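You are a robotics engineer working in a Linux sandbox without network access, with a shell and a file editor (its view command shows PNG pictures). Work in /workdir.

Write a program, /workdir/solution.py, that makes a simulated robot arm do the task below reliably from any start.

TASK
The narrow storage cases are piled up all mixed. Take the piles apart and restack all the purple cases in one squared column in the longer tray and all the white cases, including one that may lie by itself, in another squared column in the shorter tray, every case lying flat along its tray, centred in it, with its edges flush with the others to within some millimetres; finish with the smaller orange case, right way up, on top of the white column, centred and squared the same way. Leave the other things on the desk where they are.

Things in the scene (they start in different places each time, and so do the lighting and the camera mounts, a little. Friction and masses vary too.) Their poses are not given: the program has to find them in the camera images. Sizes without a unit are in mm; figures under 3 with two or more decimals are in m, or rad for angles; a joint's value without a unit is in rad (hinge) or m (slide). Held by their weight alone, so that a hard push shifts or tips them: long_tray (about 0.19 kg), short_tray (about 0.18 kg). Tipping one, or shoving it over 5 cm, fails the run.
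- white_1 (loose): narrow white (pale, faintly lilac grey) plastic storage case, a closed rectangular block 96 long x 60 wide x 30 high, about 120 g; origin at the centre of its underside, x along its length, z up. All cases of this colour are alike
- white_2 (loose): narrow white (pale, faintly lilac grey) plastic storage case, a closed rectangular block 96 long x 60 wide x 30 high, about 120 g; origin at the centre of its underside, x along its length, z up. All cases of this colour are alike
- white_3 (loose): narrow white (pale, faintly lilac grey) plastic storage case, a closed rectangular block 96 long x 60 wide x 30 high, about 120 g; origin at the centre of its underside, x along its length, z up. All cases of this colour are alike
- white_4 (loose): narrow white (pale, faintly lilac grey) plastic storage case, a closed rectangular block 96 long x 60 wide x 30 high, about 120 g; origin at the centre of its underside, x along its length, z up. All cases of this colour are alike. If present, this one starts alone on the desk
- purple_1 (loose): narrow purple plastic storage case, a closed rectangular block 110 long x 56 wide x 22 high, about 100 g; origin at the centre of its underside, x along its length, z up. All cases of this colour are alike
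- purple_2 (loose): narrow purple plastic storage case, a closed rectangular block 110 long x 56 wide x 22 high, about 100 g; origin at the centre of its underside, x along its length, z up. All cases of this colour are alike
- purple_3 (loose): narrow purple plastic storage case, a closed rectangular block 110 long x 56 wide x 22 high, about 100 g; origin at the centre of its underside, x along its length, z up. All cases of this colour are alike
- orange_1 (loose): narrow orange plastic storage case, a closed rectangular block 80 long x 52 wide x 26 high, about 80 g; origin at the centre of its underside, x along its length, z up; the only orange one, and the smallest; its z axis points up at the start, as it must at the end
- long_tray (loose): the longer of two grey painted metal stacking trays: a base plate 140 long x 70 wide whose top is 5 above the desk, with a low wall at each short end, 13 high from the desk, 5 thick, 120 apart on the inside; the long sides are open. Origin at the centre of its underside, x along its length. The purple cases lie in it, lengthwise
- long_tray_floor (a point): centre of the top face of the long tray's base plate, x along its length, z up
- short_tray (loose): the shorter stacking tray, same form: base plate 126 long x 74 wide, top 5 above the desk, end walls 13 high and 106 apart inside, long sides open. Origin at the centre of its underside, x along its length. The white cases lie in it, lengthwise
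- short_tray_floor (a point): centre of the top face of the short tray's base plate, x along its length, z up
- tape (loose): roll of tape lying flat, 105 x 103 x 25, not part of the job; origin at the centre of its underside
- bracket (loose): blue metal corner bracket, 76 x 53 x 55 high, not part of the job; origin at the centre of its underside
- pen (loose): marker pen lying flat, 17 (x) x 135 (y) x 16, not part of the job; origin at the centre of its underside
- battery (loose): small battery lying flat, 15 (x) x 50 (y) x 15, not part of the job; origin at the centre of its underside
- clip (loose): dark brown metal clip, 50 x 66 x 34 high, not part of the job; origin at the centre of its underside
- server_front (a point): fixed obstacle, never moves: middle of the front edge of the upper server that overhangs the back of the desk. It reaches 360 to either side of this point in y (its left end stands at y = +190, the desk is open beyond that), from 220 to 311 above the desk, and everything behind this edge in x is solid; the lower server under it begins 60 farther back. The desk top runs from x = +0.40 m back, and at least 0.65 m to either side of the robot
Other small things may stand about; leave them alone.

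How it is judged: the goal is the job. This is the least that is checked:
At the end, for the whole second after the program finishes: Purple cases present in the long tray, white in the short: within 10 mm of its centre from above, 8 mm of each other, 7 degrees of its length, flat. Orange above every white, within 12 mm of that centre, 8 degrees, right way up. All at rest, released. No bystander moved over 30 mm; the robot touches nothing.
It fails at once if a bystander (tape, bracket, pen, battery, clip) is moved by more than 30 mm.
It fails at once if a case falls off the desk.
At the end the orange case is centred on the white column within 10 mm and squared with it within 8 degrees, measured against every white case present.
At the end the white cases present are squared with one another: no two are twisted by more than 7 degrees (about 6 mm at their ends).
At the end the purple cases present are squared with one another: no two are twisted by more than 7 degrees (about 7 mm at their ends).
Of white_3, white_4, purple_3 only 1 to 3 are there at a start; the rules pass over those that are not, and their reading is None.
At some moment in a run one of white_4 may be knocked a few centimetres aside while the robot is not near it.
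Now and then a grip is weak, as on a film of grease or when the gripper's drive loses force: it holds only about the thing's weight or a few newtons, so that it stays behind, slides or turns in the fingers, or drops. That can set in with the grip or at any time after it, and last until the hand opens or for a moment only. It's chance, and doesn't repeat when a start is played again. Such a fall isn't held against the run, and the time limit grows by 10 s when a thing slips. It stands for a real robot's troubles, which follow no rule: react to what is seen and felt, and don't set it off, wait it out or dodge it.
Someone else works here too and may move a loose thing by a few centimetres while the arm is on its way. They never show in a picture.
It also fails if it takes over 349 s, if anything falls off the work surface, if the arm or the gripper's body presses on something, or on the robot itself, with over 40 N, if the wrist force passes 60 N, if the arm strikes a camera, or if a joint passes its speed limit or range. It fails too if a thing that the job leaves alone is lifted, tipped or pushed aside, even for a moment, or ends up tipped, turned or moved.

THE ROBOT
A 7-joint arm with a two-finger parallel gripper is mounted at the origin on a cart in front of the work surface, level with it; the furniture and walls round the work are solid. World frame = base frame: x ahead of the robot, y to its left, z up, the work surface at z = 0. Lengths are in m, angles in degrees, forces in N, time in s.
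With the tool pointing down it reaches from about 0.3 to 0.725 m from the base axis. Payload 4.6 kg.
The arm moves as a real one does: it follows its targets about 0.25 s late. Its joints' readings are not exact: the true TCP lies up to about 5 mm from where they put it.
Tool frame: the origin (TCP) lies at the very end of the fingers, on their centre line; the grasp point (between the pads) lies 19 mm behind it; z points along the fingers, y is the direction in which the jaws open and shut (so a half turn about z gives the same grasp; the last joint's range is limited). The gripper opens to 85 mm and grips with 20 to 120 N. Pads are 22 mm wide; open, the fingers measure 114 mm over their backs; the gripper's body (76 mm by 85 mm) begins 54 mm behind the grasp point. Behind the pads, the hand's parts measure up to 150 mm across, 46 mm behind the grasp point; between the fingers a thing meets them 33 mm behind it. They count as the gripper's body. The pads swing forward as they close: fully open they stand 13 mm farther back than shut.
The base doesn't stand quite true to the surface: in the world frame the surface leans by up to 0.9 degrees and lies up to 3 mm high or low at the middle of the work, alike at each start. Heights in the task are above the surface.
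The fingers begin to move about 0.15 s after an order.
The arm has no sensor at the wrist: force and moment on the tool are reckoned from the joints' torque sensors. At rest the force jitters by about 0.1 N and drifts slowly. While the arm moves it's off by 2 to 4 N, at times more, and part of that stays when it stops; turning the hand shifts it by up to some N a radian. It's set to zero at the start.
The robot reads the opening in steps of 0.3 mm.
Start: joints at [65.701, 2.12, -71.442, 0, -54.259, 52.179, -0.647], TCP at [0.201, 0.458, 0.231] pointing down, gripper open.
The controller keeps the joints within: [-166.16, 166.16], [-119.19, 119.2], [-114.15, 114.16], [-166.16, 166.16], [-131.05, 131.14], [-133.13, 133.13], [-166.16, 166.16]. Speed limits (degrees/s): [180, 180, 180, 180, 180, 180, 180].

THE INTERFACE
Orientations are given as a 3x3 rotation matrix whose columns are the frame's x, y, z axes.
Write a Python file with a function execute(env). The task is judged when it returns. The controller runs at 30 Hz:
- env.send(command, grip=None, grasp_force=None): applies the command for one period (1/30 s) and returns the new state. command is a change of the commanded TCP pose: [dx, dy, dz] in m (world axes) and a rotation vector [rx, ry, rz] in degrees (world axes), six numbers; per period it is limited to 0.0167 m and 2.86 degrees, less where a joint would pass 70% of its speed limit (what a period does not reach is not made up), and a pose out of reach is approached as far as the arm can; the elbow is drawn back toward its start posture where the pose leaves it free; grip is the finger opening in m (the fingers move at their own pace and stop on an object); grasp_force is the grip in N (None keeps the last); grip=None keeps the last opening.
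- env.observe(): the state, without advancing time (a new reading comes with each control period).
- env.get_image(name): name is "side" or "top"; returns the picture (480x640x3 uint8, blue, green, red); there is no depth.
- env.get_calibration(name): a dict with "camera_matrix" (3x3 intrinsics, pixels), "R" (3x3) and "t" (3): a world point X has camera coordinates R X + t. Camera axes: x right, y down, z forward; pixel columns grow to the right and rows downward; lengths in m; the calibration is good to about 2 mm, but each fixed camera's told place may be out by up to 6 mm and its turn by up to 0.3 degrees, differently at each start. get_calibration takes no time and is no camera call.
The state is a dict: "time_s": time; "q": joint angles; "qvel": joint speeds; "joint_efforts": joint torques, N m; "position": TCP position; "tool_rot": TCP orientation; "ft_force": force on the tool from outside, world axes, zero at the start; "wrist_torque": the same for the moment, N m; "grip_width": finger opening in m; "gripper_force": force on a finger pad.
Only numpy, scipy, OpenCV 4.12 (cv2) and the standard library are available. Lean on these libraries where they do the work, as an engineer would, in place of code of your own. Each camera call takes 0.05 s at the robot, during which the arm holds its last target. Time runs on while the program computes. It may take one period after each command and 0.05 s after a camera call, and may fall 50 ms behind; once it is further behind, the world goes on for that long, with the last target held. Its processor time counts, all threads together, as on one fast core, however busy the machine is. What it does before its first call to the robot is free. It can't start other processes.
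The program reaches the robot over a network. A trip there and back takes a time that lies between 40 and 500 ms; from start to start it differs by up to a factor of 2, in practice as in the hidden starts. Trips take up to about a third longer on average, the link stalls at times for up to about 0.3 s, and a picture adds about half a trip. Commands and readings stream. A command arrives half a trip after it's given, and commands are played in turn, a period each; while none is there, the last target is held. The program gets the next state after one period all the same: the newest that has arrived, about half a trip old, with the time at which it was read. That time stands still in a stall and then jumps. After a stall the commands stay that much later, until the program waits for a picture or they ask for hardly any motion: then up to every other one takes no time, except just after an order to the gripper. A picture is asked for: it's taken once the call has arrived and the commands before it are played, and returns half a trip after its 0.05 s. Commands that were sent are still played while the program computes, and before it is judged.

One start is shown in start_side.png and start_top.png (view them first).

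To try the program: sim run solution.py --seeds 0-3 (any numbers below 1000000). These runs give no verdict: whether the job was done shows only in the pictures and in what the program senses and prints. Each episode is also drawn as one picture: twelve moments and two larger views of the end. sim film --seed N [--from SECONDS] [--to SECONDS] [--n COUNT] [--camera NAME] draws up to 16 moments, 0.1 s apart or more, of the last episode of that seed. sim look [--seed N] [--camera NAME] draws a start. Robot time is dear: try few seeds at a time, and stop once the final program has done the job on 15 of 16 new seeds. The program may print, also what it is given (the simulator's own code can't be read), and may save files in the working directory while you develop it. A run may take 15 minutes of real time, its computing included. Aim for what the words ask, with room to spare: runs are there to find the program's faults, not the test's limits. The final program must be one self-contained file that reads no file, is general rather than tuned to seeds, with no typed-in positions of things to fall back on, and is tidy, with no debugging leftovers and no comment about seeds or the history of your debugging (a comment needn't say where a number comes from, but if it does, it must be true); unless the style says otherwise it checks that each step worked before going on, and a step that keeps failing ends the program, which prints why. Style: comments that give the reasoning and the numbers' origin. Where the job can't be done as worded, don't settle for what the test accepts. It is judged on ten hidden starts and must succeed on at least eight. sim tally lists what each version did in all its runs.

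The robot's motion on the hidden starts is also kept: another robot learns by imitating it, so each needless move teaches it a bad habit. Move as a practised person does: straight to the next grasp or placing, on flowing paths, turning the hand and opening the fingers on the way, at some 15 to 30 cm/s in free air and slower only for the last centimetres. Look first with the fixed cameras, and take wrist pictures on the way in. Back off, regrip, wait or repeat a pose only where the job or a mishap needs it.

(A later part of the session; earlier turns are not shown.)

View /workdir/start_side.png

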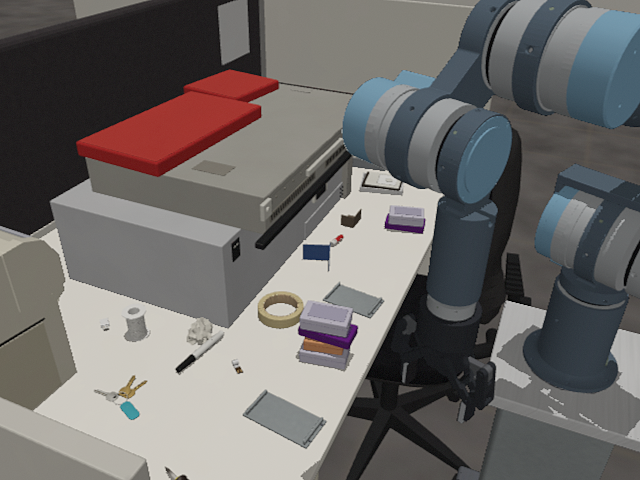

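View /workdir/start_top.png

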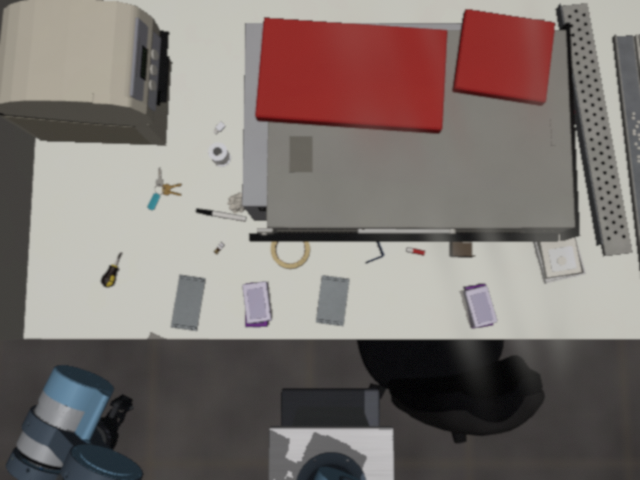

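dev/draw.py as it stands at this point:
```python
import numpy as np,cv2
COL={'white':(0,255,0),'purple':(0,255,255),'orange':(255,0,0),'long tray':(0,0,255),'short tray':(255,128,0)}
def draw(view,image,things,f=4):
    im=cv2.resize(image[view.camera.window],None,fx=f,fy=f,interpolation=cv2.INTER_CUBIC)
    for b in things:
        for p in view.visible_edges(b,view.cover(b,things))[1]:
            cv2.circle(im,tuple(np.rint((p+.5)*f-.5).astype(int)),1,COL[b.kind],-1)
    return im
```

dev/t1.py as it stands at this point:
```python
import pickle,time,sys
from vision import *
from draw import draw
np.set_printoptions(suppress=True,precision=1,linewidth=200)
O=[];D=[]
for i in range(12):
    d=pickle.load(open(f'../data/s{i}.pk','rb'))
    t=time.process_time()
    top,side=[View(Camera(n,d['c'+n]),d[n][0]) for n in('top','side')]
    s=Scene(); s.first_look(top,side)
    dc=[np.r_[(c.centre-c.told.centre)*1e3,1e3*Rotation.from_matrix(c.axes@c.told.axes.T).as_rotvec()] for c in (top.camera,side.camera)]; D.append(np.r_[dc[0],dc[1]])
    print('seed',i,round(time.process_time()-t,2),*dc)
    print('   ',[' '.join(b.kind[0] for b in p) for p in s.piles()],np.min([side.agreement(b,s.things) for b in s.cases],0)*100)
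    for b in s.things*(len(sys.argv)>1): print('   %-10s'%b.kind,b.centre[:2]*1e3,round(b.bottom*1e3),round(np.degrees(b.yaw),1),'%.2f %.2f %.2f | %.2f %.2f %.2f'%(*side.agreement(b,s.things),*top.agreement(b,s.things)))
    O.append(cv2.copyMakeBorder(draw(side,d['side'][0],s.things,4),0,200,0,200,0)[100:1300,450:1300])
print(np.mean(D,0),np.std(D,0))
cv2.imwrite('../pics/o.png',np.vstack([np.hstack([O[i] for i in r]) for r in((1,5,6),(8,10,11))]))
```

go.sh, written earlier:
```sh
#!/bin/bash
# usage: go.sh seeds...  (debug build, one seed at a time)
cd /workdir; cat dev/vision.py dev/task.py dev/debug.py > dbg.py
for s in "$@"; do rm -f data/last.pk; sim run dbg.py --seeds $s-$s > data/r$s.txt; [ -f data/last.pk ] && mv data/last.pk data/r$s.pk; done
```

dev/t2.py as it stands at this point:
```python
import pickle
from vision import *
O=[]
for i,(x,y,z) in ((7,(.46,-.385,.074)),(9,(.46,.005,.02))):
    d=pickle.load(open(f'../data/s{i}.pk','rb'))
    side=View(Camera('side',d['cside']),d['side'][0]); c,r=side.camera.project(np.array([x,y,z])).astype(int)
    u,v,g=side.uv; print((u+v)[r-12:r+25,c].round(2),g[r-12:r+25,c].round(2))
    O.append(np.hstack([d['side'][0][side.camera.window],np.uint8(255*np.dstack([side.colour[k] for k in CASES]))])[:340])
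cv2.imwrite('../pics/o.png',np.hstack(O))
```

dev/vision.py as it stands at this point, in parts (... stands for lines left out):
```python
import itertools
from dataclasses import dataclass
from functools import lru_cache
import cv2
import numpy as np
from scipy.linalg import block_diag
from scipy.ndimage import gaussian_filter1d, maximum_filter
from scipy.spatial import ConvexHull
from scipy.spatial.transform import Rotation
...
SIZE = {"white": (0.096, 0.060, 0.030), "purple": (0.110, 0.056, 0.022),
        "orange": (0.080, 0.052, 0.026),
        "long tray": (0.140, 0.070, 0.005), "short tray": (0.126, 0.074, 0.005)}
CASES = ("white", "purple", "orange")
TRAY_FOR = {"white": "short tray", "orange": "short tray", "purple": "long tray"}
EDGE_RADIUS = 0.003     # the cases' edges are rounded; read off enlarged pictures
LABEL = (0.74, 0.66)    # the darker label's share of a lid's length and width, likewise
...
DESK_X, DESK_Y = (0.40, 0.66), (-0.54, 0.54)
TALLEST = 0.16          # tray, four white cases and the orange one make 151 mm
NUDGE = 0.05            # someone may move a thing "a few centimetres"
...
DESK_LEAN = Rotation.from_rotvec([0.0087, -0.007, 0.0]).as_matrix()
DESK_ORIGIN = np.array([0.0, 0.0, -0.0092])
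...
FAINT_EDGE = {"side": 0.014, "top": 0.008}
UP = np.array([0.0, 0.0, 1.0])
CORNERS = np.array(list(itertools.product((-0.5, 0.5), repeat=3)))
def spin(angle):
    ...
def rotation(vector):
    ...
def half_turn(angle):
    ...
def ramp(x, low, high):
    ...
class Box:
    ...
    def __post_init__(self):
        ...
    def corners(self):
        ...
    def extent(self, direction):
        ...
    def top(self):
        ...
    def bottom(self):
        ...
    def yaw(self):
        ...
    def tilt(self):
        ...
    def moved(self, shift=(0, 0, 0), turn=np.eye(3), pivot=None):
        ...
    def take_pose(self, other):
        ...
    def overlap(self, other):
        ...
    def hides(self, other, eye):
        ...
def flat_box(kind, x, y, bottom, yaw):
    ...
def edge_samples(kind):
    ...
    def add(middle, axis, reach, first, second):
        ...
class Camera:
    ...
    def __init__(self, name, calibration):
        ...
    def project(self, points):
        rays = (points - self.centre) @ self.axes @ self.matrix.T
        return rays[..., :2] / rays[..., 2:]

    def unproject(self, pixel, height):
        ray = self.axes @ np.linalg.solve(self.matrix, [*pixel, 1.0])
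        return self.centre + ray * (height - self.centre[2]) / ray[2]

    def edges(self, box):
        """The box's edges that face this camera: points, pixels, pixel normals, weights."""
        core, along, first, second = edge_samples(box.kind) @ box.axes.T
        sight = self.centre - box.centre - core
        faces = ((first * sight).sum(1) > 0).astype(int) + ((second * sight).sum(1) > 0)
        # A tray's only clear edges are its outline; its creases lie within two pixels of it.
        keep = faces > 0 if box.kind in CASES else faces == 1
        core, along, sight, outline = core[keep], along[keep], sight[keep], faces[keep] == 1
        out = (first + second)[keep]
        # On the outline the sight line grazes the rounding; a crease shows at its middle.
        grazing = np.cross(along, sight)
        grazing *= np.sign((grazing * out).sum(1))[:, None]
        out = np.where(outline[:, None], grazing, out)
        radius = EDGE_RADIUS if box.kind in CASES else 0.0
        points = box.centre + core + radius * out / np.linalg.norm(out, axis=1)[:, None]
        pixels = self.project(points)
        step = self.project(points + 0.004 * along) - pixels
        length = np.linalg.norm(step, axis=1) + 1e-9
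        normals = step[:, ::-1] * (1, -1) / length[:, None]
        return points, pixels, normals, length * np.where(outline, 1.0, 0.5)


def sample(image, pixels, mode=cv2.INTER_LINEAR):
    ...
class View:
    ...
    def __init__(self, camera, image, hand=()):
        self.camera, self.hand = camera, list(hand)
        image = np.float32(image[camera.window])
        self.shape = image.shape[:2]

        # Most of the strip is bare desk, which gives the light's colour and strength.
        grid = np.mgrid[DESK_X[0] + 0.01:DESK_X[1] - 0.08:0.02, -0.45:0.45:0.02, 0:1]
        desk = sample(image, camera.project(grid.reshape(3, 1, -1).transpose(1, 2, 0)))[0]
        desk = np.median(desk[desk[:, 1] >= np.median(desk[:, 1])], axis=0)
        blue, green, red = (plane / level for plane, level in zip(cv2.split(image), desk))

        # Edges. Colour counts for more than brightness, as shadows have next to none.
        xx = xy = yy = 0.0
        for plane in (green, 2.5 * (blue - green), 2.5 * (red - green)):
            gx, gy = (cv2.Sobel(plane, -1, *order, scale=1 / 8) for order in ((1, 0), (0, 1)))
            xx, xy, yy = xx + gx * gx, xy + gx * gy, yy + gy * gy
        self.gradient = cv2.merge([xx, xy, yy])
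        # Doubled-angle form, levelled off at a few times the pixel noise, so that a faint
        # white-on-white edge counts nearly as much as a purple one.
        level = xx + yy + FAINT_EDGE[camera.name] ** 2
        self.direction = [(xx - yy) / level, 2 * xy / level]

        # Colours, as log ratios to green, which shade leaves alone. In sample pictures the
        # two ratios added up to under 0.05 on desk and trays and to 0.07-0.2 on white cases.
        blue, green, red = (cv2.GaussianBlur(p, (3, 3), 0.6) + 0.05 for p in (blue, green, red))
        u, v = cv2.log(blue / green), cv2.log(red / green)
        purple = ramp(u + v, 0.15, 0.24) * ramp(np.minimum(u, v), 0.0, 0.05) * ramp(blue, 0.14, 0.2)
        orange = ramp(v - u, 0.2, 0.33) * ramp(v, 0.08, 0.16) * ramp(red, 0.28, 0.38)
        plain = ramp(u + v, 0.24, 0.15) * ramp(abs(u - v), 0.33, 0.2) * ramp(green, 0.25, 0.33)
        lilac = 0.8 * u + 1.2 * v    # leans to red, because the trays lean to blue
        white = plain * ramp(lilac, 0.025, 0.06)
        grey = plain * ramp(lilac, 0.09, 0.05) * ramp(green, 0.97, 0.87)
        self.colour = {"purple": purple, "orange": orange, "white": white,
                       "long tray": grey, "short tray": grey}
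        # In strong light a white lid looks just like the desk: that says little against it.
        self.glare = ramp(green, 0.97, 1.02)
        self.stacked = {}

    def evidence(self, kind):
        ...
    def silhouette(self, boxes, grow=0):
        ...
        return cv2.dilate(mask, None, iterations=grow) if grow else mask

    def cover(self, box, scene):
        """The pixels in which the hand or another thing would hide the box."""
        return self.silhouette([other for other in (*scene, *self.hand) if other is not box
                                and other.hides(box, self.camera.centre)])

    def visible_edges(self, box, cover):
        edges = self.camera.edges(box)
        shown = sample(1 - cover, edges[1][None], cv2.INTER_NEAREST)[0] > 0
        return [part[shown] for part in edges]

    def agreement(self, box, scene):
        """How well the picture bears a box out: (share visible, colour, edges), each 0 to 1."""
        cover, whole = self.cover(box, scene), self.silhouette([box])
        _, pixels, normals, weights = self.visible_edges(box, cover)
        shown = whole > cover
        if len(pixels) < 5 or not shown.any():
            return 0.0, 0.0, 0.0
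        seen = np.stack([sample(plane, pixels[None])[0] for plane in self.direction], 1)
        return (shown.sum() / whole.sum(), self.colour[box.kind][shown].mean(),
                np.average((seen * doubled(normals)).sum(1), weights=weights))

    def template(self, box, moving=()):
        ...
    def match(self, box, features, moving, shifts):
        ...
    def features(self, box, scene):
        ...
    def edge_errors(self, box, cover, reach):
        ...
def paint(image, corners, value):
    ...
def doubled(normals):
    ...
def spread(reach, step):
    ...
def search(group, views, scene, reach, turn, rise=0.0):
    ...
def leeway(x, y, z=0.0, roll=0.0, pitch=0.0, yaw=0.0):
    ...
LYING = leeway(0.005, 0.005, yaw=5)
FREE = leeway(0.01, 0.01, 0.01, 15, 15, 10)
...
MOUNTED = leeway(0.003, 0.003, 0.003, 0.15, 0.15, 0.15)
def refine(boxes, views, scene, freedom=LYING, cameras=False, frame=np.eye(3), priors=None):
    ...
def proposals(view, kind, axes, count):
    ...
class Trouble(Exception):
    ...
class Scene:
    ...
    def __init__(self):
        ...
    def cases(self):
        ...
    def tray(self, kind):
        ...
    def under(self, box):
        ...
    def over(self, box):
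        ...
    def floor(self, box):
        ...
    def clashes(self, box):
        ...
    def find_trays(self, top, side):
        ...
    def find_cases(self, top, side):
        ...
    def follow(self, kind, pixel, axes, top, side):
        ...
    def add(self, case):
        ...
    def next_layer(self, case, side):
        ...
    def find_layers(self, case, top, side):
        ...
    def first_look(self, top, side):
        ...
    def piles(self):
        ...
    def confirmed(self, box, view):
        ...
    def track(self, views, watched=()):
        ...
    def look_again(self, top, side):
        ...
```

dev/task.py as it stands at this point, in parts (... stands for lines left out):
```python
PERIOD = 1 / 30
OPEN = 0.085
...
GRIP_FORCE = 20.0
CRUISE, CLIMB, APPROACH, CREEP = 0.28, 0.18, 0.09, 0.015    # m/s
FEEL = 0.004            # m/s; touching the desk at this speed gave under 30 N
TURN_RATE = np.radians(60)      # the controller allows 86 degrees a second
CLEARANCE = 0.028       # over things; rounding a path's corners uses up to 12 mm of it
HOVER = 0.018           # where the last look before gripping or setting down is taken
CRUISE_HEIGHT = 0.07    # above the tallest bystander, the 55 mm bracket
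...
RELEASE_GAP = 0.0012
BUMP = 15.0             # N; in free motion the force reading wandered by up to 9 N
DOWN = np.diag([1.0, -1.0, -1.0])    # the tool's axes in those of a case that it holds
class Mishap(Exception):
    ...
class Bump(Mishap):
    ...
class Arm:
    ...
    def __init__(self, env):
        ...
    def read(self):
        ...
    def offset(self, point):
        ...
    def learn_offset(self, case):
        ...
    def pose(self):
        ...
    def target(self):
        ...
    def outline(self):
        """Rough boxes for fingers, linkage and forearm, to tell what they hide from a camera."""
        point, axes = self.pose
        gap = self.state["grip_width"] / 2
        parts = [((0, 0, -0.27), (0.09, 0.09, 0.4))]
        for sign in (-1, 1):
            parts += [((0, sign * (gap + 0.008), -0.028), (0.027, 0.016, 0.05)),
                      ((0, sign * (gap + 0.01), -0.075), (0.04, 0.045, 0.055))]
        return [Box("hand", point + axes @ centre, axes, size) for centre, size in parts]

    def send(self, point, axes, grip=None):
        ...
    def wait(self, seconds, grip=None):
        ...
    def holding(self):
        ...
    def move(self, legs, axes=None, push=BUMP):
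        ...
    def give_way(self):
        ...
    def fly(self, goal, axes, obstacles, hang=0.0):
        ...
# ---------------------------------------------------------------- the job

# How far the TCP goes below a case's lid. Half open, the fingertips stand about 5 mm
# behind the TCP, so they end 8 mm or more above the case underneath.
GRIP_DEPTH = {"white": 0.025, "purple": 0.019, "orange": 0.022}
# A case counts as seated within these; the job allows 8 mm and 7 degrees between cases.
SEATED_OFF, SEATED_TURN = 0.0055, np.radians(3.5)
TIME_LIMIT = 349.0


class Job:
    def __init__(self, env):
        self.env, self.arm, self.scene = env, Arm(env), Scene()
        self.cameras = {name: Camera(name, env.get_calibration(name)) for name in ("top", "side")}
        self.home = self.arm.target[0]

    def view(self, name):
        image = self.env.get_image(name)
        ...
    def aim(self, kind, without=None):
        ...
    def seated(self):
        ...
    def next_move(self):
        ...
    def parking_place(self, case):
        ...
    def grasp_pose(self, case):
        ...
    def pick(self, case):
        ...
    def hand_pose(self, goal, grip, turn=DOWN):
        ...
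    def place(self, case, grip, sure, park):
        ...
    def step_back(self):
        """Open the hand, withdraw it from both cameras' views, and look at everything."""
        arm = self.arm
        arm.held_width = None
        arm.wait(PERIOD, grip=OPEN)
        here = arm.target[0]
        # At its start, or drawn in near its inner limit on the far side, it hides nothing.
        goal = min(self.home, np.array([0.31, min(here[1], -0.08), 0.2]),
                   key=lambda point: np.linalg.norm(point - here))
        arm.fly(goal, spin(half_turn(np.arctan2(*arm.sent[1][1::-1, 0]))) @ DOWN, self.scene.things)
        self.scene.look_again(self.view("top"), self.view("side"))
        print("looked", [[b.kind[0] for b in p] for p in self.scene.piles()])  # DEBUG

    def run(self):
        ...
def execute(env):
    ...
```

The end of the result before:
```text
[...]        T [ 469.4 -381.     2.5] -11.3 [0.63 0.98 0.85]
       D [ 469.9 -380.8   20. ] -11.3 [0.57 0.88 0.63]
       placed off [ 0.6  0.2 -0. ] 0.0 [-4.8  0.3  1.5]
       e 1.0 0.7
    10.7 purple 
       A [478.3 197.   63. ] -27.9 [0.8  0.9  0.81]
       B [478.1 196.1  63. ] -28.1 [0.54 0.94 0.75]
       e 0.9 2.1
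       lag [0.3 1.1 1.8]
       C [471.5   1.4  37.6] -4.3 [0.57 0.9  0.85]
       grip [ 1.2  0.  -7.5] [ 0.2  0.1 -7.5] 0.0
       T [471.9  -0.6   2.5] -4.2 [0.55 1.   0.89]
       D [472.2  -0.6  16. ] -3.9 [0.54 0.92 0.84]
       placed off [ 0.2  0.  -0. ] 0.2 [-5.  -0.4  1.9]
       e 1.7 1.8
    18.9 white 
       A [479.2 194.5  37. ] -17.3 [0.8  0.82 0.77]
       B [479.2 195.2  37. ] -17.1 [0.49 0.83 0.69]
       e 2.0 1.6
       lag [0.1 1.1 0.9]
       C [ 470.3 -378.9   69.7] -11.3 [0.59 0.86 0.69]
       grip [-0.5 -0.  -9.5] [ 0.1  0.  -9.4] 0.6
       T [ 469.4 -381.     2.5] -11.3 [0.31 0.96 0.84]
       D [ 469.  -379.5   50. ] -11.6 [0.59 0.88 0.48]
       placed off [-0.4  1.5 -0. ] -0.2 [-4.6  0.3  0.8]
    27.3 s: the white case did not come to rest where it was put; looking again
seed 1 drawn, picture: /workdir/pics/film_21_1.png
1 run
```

```bash
cd /workdir/dev; cat > rp.py <<'E'
import pickle,sys
from vision import *
from draw import draw
def load(seed): return pickle.load(open(f'/workdir/data/r{seed}.pk','rb'))[0]
def mk(r):
    c=Camera(r['name'],r['cal']); c.centre,c.axes=r['cam']
    v=View(c,r['image'],[Box(*b) for b in r['hand']]); return v,[Box(*b) for b in r['things']]
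def tile(r,nxt=None,f=6):
    v,th=mk(r)
    if nxt: th=[Box(*b) for b in nxt['things']]
    im=draw(v,r['image'],th,f)
    for h in v.hand: cv2.polylines(im,[cv2.convexHull(np.int32((v.camera.project(h.corners)+.5)*f))],True,(255,0,255),1)
    c=(v.camera.project(v.hand[1].centre*.5+v.hand[3].centre*.5-[0,0,.04])*f).astype(int)
    im=cv2.copyMakeBorder(im,400,400,400,400,0); im=im[c[1]+400-300:c[1]+400+300,c[0]+400-250:c[0]+400+250].copy()
    cv2.putText(im,'%.1f'%r['t'],(5,25),0,.8,(0,0,255),2); return im
if __name__=='__main__':
    R=load(sys.argv[1]); a,b=map(float,sys.argv[2:4])
    T=[tile(r,R[i+1] if i+1<len(R) else None) for i,r in enumerate(R) if r['name']=='side' and a<=r['t']<=b][:12]
    T+=[T[0]*0]*(-len(T)%4)
    cv2.imwrite('../pics/o.png',np.vstack([np.hstack(T[i:i+4]) for i in range(0,len(T),4)]))
E
python3 rp.py 1 2 28
```

View /workdir/pics/o.png

View /workdir/pics/film_21_1.png

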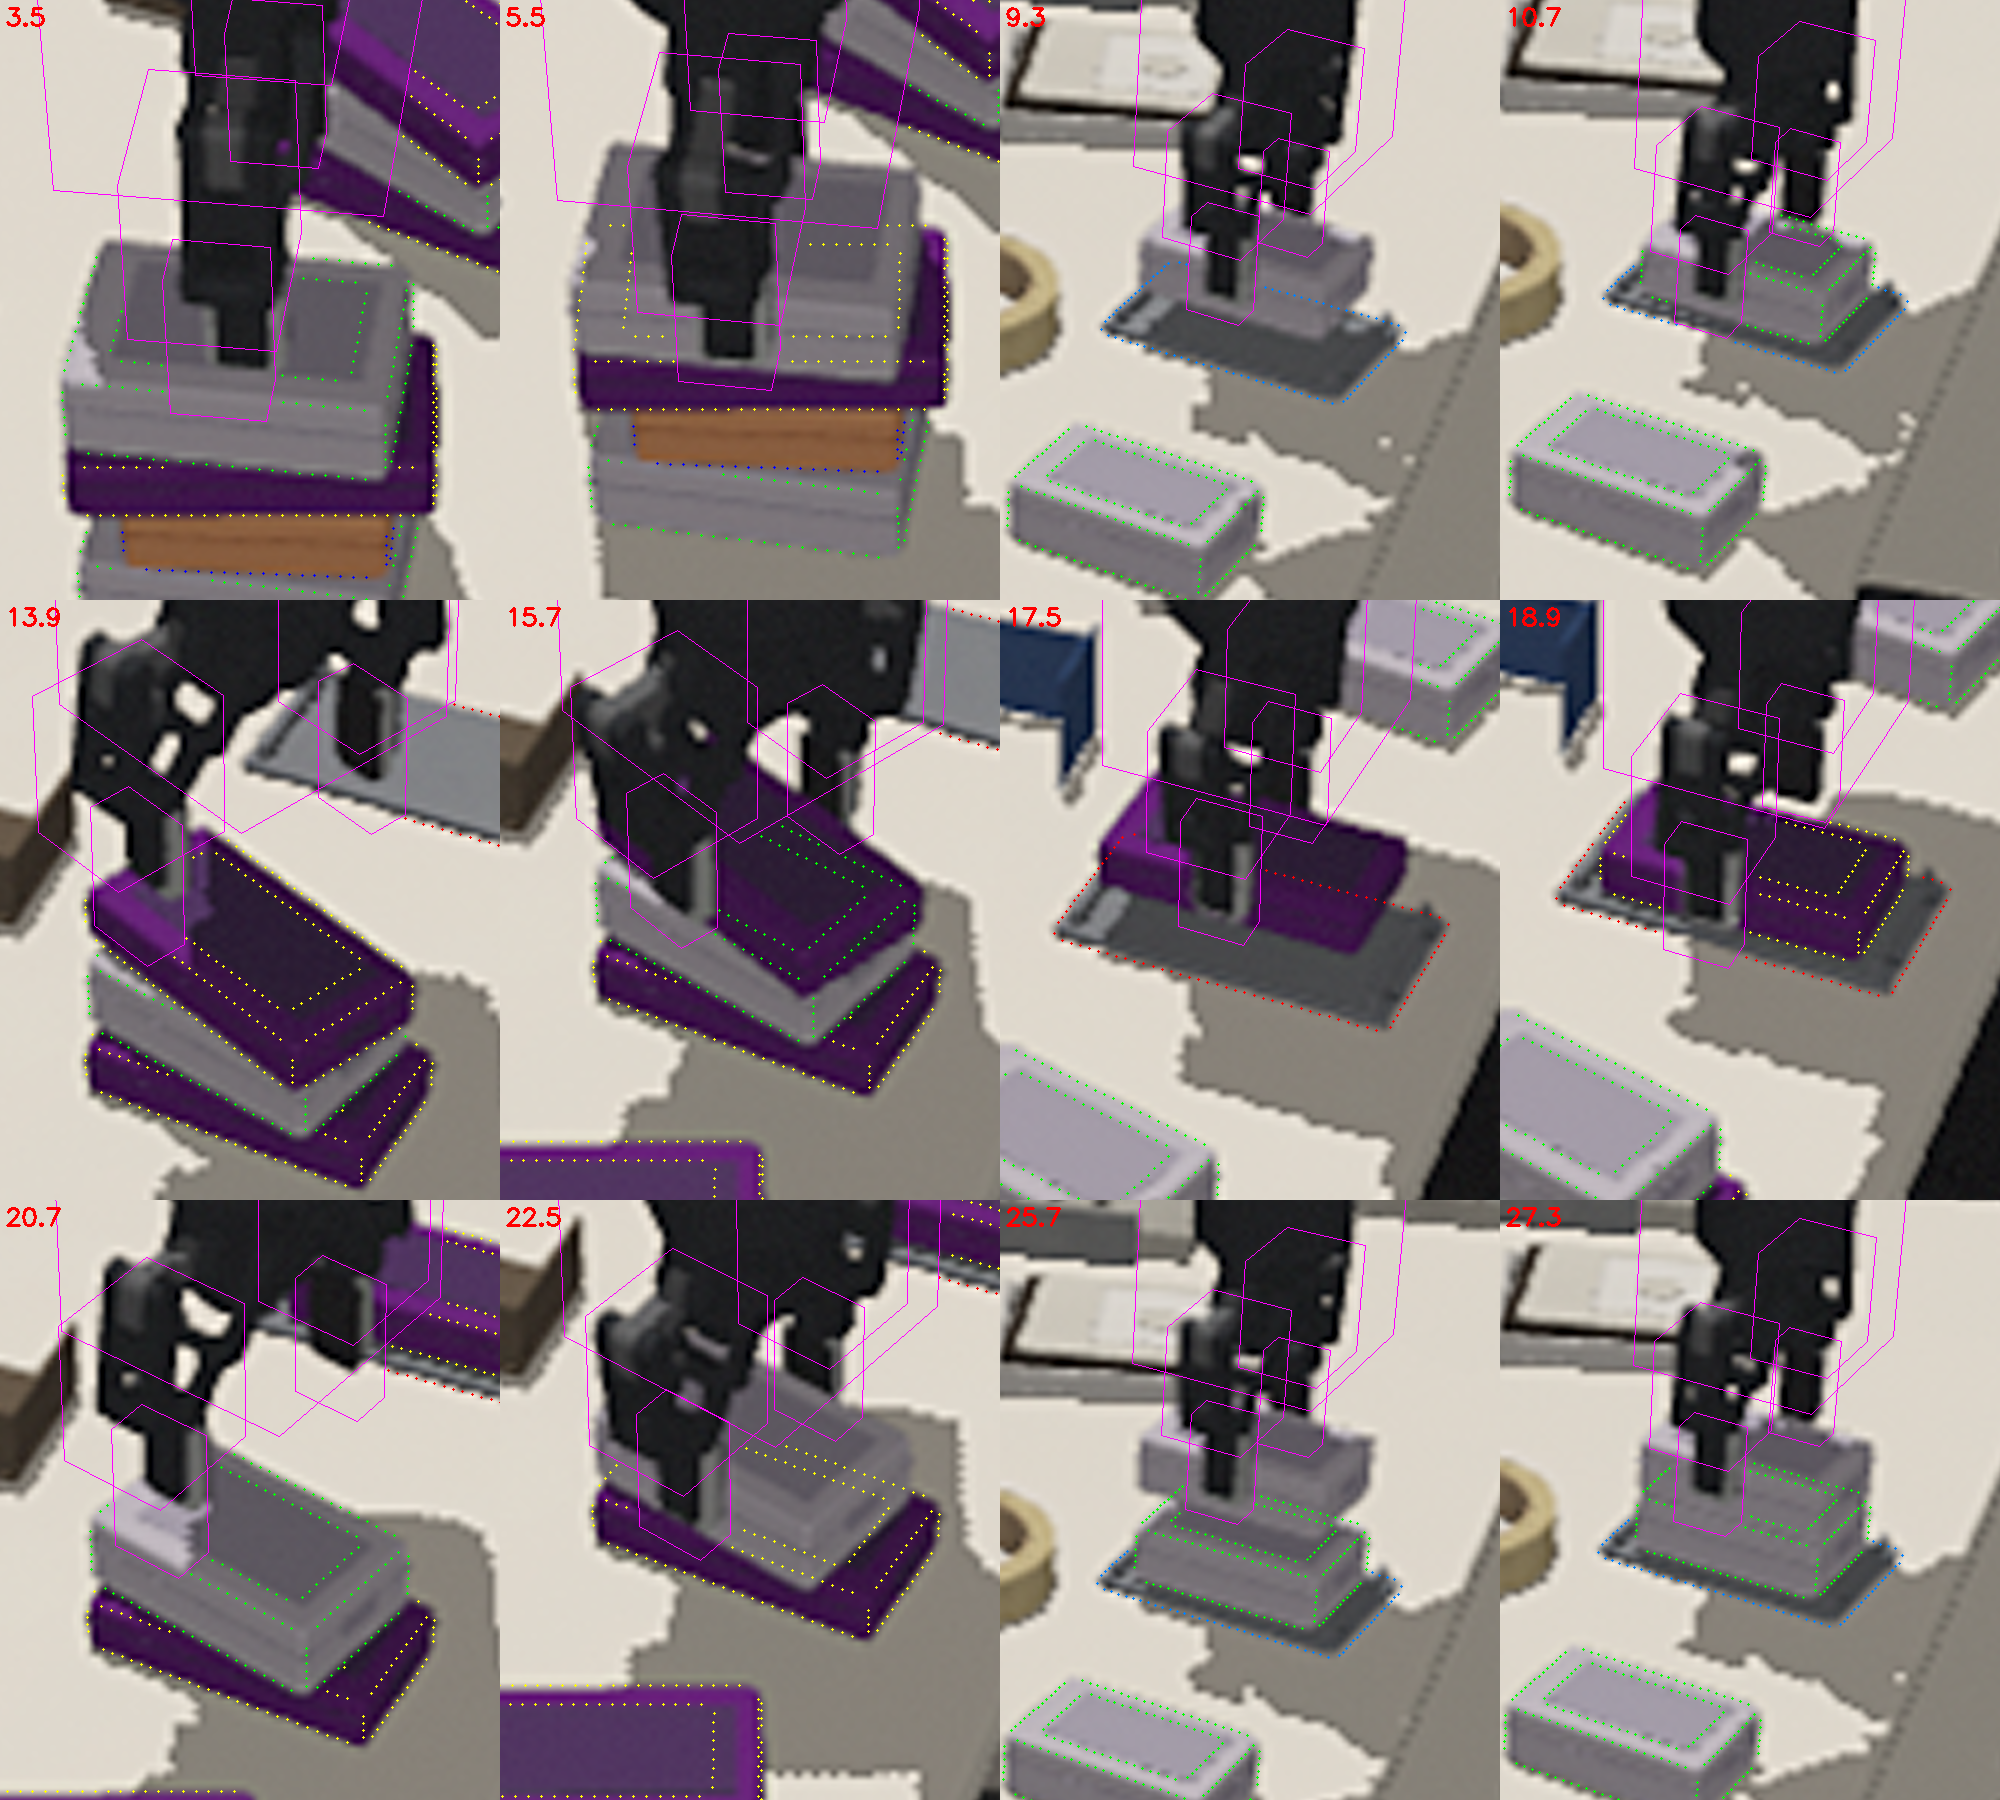

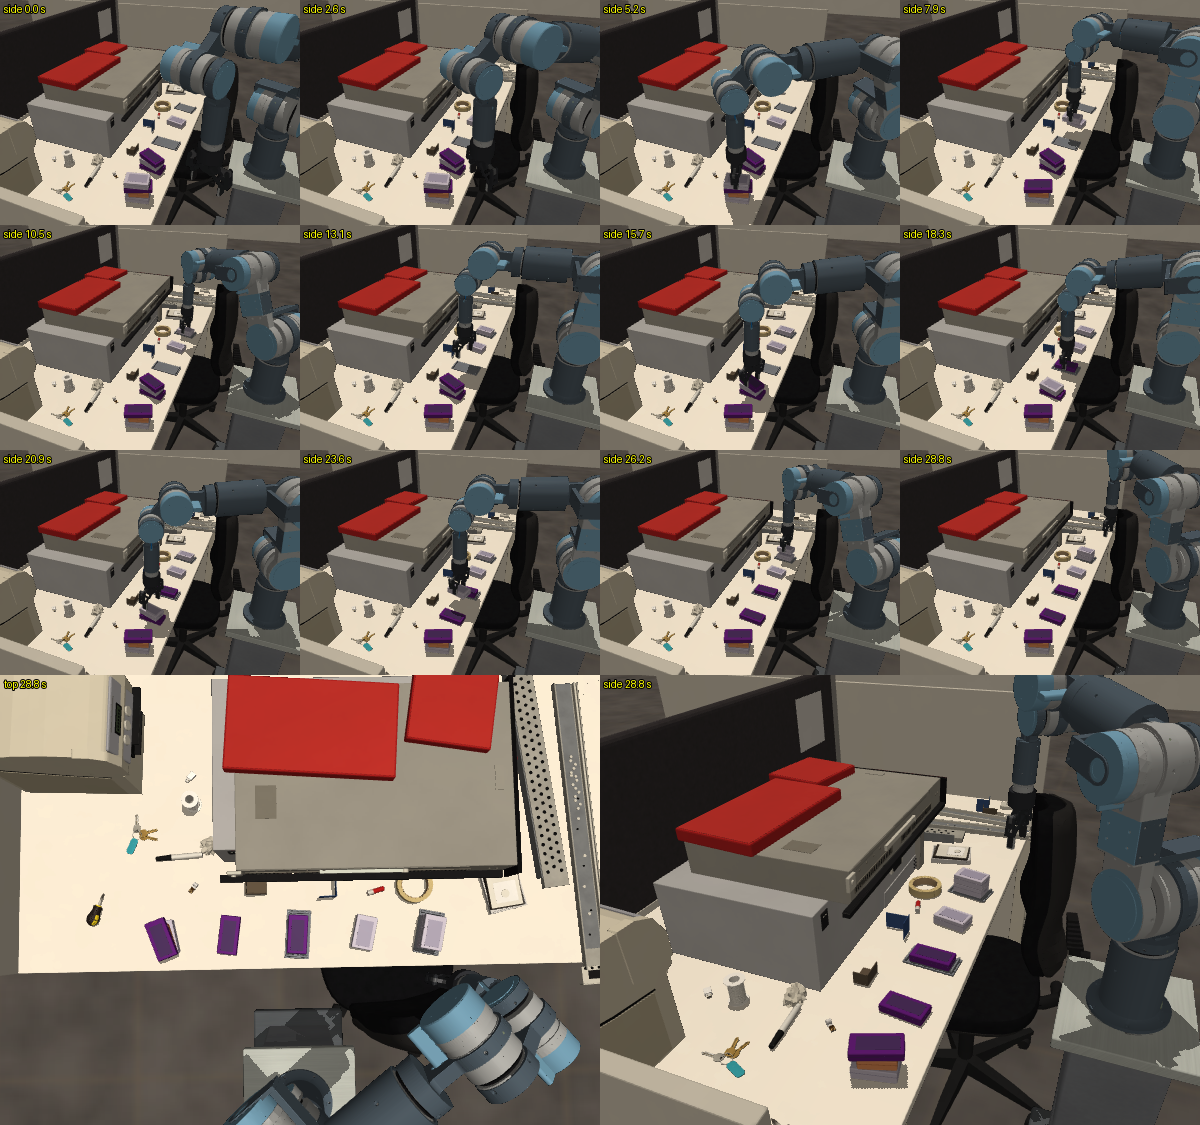

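```bash
cd /workdir/dev; cat > ed.py <<'E'
class F:
    def __init__(s,n): s.n=n; s.t=open(n).read()
    def rep(s,a,b):
        assert s.t.count(a)==1,(a,s.t.count(a)); s.t=s.t.replace(a,b); open(s.n,'w').write(s.t)
    def span(s,a,b,c):
        i=s.t.index(a); j=s.t.index(b,i); s.t=s.t[:i]+c+s.t[j:]; open(s.n,'w').write(s.t)
E
python3 - <<'E'
from ed import F
v=F('vision.py'); t=F('task.py')
v.rep("def edges(self, box):","def edges(self, box, creases=True):")
v.rep("keep = faces > 0 if box.kind in CASES else faces == 1","keep = faces > 0 if creases and box.kind in CASES else faces == 1")
v.rep("def visible_edges(self, box, cover):\n        edges = self.camera.edges(box)","def visible_edges(self, box, cover, creases=True):\n        edges = self.camera.edges(box, creases)")
v.span("        _, pixels, normals, weights = self.visible_edges(box, cover)\n        shown = whole","        seen = np.stack",'''        shown = whole > cover
        # Only the outline is sure to show: not creases in shade, nor a joint between like cases.
        alike = [other for other in scene if other.kind == box.kind and other is not box]
        _, pixels, normals, weights = self.visible_edges(
            box, cover | self.silhouette(alike, grow=1), creases=False)
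        if len(pixels) < 5 or not shown.any():
            return 0.0, 0.0, 0.0
''')
v.rep("ramp(green, 0.25, 0.33)","ramp(green, 0.2, 0.28)")
t.span("        parts = [((0, 0, -0.27)","        return [Box(\"hand\"",'''        parts = [((0, 0, -0.11), (0.06, 0.075, 0.06)), ((0, 0, -0.3), (0.08, 0.08, 0.32))]
        for sign in (-1, 1):
            parts += [((0, sign * (gap + 0.007), -0.03), (0.025, 0.014, 0.045)),
                      ((0, sign * (gap + 0.008), -0.075), (0.035, 0.042, 0.055))]
''')
t.rep('''        # At its start, or drawn in near its inner limit on the far side, it hides nothing.
        goal = min(self.home, np.array([0.31, min(here[1], -0.08), 0.2]),
                   key=lambda point: np.linalg.norm(point - here))''','''        goal = min(self.home, DRAWN_IN, key=lambda point: np.linalg.norm(point - here))''')
t.rep("TIME_LIMIT = 349.0\n","""TIME_LIMIT = 349.0
# Like its start, this place near the arm's inner limit of reach hides nothing from either
# camera. Farther to the right the hand would meet the back of a chair.
DRAWN_IN = np.array([0.31, -0.08, 0.2])
""")
E
sed -i 's/v.hand\[1\].centre\*.5+v.hand\[3\]/v.hand[-2].centre*.5+v.hand[-4]/' rp.py
OMP_NUM_THREADS=1 python3 t1.py | grep -v seed; ./go.sh 1 2; cat ../data/r1.txt ../data/r2.txt
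```

```text
    ['l', 's', 'w', 'w o p', 'p w'] [35.4 78.2 87.6]
    ['l', 's', 'w o p w', 'p w p', 'w'] [28.4 73.2 90.8]
    ['l', 's', 'w', 'w o p', 'p w'] [25.7 76.5 90.4]
    ['l', 's', 'w o p', 'p w p'] [31.3 72.6 53.6]
    ['l', 's', 'w o p w', 'p w p', 'w'] [28.9 74.6 87.6]
    ['l', 's', 'w o p w', 'p w p', 'w'] [27.3 68.  82.8]
    ['l', 's', 'p w p', 'w o p w', 'w'] [29.4 76.4 89.4]
    ['l', 's', 'w o p', 'p w p'] [21.  53.2 78. ]
    ['l', 's', 'p w p', 'w', 'w o p w'] [25.  74.7 83.5]
    ['l', 's', 'w o p', 'p w', 'w'] [25.3 75.1 90.4]
    ['l', 's', 'w', 'w o p w', 'p w p'] [21.3 61.1 76. ]
    ['l', 's', 'w', 'w o p w', 'p w p'] [23.1 66.2 80. ]
[ 0.3 -0.4  0.7 -0.5 -0.3  0.5 -0.6  1.   1.2 -0.   0.4 -0.7] [0.7 0.5 2.  0.9 0.9 1.5 1.7 1.7 2.4 2.  1.5 1.5]
seed 1: ran (84.31 s, 8.91 s of it while the program computed)
  peaks (forces smoothed over 0.04 s; joint_speed as a share of its limit): {'wrist_N': 15.91, 'joint_speed': 0.34}; upsets: ['white_4 knocked at 38.6 s']
  printed:
    [['l', -0.0], ['s', -0.38], ['w', 'o', 'p', 'w', 0.38], ['p', 'w', 'p', 0.2], ['w', -0.19]]
    0.4 white 
       A [469.  377.2  93. ] 13.6 [0.73 0.82 0.92]
       B [468.2 380.6  93. ] 13.5 [0.58 0.83 0.91]
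       e 3.2 0.0
    6.3 s: the case slipped out of the fingers; looking again
    looked [['l'], ['s'], ['w', 'o', 'p', 'w'], ['p', 'w', 'p'], ['w']]
    8.5 white 
       A [470.5 365.2  93. ] 13.2 [0.73 0.83 0.78]
       B [470.5 365.4  93. ] 13.3 [0.56 0.84 0.79]
       e 3.1 3.0
       lag [-0.1  1.8  1.9]
       C [ 469.6 -377.4   41.1] -11.3 [0.64 0.83 0.76]
       grip [-0.3 -0.  -9.5] [ 0.1  0.  -8.9] 0.3
       T [ 469.4 -381.     2.5] -11.3 [0.63 0.98 0.85]
       D [ 469.9 -380.7   20. ] -11.4 [0.62 0.87 0.74]
       placed off [ 0.5  0.3 -0. ] -0.1 [-5.5  1.6  1.5]
       e 1.1 0.7
    18.0 purple 
       A [478.2 197.   63. ] -27.7 [0.85 0.9  0.96]
       B [478.  196.2  63. ] -27.7 [0.62 0.91 0.9 ]
       e 0.9 2.1
       lag [0.3 1.1 1.8]
       C [471.2   1.5  37.2] -4.3 [0.64 0.89 0.94]
       grip [ 1.1  0.  -7.5] [-0.1  0.1 -7. ] 0.0
       T [471.9  -0.7   2.5] -4.1 [0.56 1.   0.88]
       D [472.5  -0.4  16. ] -3.8 [0.6  0.9  0.97]
       placed off [ 0.6  0.3 -0. ] 0.3 [-3.7  1.1  1.1]
       e 2.0 1.9
    26.3 white 
       A [479.2 194.5  37. ] -17.2 [0.84 0.83 0.93]
       B [479.3 195.1  37. ] -17.1 [0.59 0.83 0.87]
       e 2.0 1.7
       lag [0.1 1.7 1.2]
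       C [ 469.9 -377.6   70.7] -11.3 [0.64 0.86 0.88]
       grip [-0.4 -0.  -9.4] [-0.1  0.  -9.7] 0.7
       T [ 469.4 -381.     2.5] -11.3 [0.32 0.96 0.82]
       D [ 469.4 -379.9   50. ] -11.6 [0.63 0.89 0.81]
       placed off [ 0.   1.1 -0. ] -0.2 [-5.5  0.5  1.4]
       e 2.1 1.0
    34.5 purple 
       A [474.1 197.   11. ] -7.0 [0.8  0.88 0.98]
       B [474.  196.9  11. ] -7.0 [0.6  0.88 0.97]
       e 1.9 2.2
       lag [0.2 2.3 2.3]
       C [471.4   3.9  60. ] -4.1 [0.65 0.9  0.91]
       grip [-0.4  0.  -7.5] [-1.3  0.1 -6.9] 0.6
    moved ['white'] 217 63
       T [471.9  -0.7   2.5] -4.1 [0.3  0.99 0.88]
       D [471.2   0.7  38. ] -4.4 [0.61 0.92 0.97]
       placed off [-0.6  1.3 -0. ] -0.2 [-5.3  0.8  1.9]
       e 3.2 2.1
    42.8 purple 
       A [465.6 377.   67. ] 21.0 [0.77 0.91 0.98]
       B [465.8 376.7  67. ] 20.9 [0.64 0.9  0.98]
       e 2.7 3.2
       lag [0.1 1.6 1.2]
       C [470.7   2.6  79.6] -4.0 [0.66 0.91 0.94]
       grip [-0.5  0.  -7.5] [-1.8  0.  -6.5] 0.2
    moved ['purple'] 99 72
       T [471.9  -0.7   2.5] -4.1 [0.29 0.99 0.88]
       D [471.2   3.8  60. ] -3.7 [0.62 0.93 0.97]
       placed off [-0.4  2.  -0. ] 0.4 [-4.6 -0.4  3.7]
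       e 4.0 2.2
    51.0 purple park
       A [471.4   4.3  60. ] -3.1 [0.82 0.95 0.95]
       B [471.3   6.5  60. ] -3.3 [0.67 0.95 0.92]
       e 4.3 2.4
    54.8 s: the case slipped out of the fingers; looking again
    looked [['l', 'p', 'p', 'p'], ['s', 'w', 'w'], ['w', 'o'], ['w', 'w', 'w', 'w']]
    56.7 white 
    moved ['white', 'white'] 56 -7
       A [ 442.5 -268.   105. ] 10.2 [0. 0. 0.]
    61.7 s: the jaws shut to 6 mm on the white case; looking again
    moved ['white'] 164 74
    looked [['l', 'p', 'p', 'p'], ['s', 'w', 'w'], ['w', 'o'], ['w', 'w', 'w', 'w']]
    63.8 white 
    moved ['white', 'white'] 53 -12
       A [ 440.8 -225.9  105. ] -9.0 [0.85 0.72 0.14]
    66.2 s: the white case is not where it was; looking again
    looked [['l', 'p', 'p', 'p'], ['s', 'w', 'w'], ['w', 'o'], ['w', 'w', 'w', 'w']]
    68.0 white 
    moved ['white', 'white'] 60 -15
       A [ 442.5 -269.1  105. ] 10.5 [0. 0. 0.]
    72.8 s: the jaws shut to 25 mm on the white case; looking again
    moved ['white'] 159 70
    looked [['l', 'p', 'p', 'p'], ['s', 'w', 'w'], ['w', 'o'], ['w', 'w', 'w', 'w']]
    74.9 white 
    moved ['white', 'white'] 57 -13
       A [ 442.6 -270.   105. ] 10.4 [0. 0. 0.]
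    79.9 s: the jaws shut to 9 mm on the white case; looking again
    moved ['white', 'white'] 179 98
    looked [['l', 'p', 'p', 'p'], ['s', 'w', 'w'], ['w', 'o'], ['w', 'w', 'w', 'w']]
    Stopped: five tries in a row failed, the last because the jaws shut to 9 mm on the white case.
seed 1 drawn, picture: /workdir/pics/film_22_1.png
1 run
seed 2: ran (66.35 s, 2.74 s of it while the program computed)
  peaks (forces smoothed over 0.04 s; joint_speed as a share of its limit): {'wrist_N': 20.84, 'joint_speed': 0.24}; upsets: ['short_tray was moved 19 mm at 5.2 s', 'white_4 knocked at 45.8 s']
  printed:
    [['l', -0.19], ['s', 0.0], ['w', 0.38], ['w', 'o', 'p', 0.19], ['p', 'w', -0.38]]
    0.6 purple 
       A [481.4 197.2  67. ] -11.3 [0.77 0.9  0.95]
       B [481.7 198.9  67. ] -11.7 [0.61 0.89 0.92]
       e 1.5 0.0
       lag [0.4 0.8 1.2]
       C [ 474.1 -186.4   37.8] 2.9 [0.68 0.9  0.93]
       grip [-0.2 -0.  -7.5] [ 0.2  0.1 -8.9] 0.4
    moved ['short tray'] 292 182
       T [ 472.9 -188.     2.5] 2.8 [0.64 0.93 0.85]
       D [ 473.6 -188.9   16. ] 3.2 [0.66 0.89 0.95]
       placed off [ 0.7 -0.9  0. ] 0.4 [-1.8 -2.4  1.5]
       e -0.1 1.0
    10.0 white 
       A [ 487.1 -378.6   37. ] -10.0 [0.87 0.84 0.83]
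       B [ 487.4 -376.7   37. ] -9.8 [0.66 0.79 0.81]
       e 1.7 -0.3
       lag [ 0.2 -0.8  1.5]
       C [485.6  -7.9  35.6] -7.2 [0.62 0.87 0.85]
       grip [-1.5 -0.  -9.4] [-1.8 -0.2 -4.1] 0.9
       T [485.5  -6.5   2.5] -7.3 [0.52 0.93 0.88]
       touched early the hand met 5 N
       D [486.   -5.9  20. ] -7.1 [0.6  0.85 0.78]
       placed off [ 0.5  0.6 -0. ] 0.2 [-1.7 -0.9  0.4]
       e 1.4 1.0
    19.4 purple 
       A [ 485.8 -378.9   11. ] -13.0 [0.86 0.86 0.95]
       B [ 485.6 -379.7   11. ] -13.0 [0.67 0.84 0.94]
       e 0.6 1.3
       lag [ 0.3 -0.8  1.2]
       C [ 472.7 -189.7   58.5] 2.7 [0.68 0.93 0.96]
       grip [ 0.   0.  -7.4] [-0.9  0.1 -7.6] 2.4
       T [ 472.9 -188.     2.5] 2.8 [0.32 0.86 0.85]
       D [ 473.  -188.5   38. ] 3.2 [0.66 0.94 0.96]
       placed off [ 0.1 -0.5  0. ] 0.4 [-2.8 -3.6  0.5]
       e 0.1 0.7
    27.1 orange park
       A [481.4 195.5  43. ] -0.4 [0.79 0.84 0.95]
       B [481.4 195.8  43. ] -0.4 [0.52 0.82 0.93]
       e 1.0 0.9
       lag [0.2 0.7 1.2]
       C [ 480.1 -328.    34.7] 0.0 [0.58 0.82 0.92]
       grip [-0.2 -0.  -8.6] [ 0.4  0.  -9.9] 1.0
       D [ 479.7 -329.4   13. ] 0.2 [0.54 0.79 0.94]
       placed off [ 0.4 -0.2  0. ] 0.2 [-0.5 -1.3  0.6]
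       e 0.3 0.5
    36.3 white 
       A [476.5 193.9  15. ] -11.4 [0.82 0.87 0.88]
       B [476.6 195.1  15. ] -11.3 [0.57 0.86 0.86]
       e 2.3 1.3
       lag [0.1 1.2 1.1]
       C [485.5  -4.1  70.5] -7.3 [0.6  0.92 0.87]
       grip [-0.7 -0.  -9.5] [-1.  -0.  -9.8] 0.9
       T [485.5  -6.5   2.5] -7.3 [0.3  0.88 0.9 ]
       D [485.2  -6.3  50. ] -7.0 [0.59 0.93 0.75]
       placed off [-0.4  0.2 -0. ] 0.3 [-2.  -2.2  0.6]
       e 1.2 1.2
    44.7 white 
    moved ['white'] 184 28
       A [507. 351.  15.] -10.1 [0.45 0.82 0.9 ]
       B [506.7 352.1  15. ] -10.2 [0.55 0.87 0.87]
       e 2.4 1.8
       lag [0.1 1.5 1. ]
       C [485.9  -3.6  99.9] -7.2 [0.61 0.91 0.82]
       grip [-0.9 -0.  -9.4] [-0.7 -0.  -9.3] 0.9
       T [485.5  -6.5   2.5] -7.3 [0.3  0.88 0.9 ]
       D [486.1  -7.4  80. ] -6.9 [0.59 0.94 0.84]
       placed off [ 0.6 -0.9  0. ] 0.5 [-1.6 -0.5  0.4]
       e 0.4 1.3
    53.8 orange 
       A [ 479.7 -329.9   13. ] 0.2 [0.84 0.82 0.95]
       B [ 479.8 -330.    13. ] 0.3 [0.59 0.77 0.94]
       e 0.4 0.3
       lag [ 0.1 -0.9  1.2]
       C [483.8  -8.  129.6] -7.3 [0.57 0.88 0.9 ]
       grip [ 0.  -0.  -8.5] [-1.8  0.  -9.8] 1.3
       T [485.5  -6.5   2.5] -7.3 [0.3  0.88 0.9 ]
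       D [486.3  -7.  108. ] -7.2 [0.57 0.84 0.9 ]
       placed off [ 0.8 -0.5  0. ] 0.1 [-2.3 -1.8  1.7]
       e 0.6 1.2
    looked [['l', 'p', 'p'], ['s', 'w', 'w', 'w', 'o']]
    Done: both columns stand squared in their trays.
seed 2 drawn, picture: /workdir/pics/film_23_2.png
1 run
```

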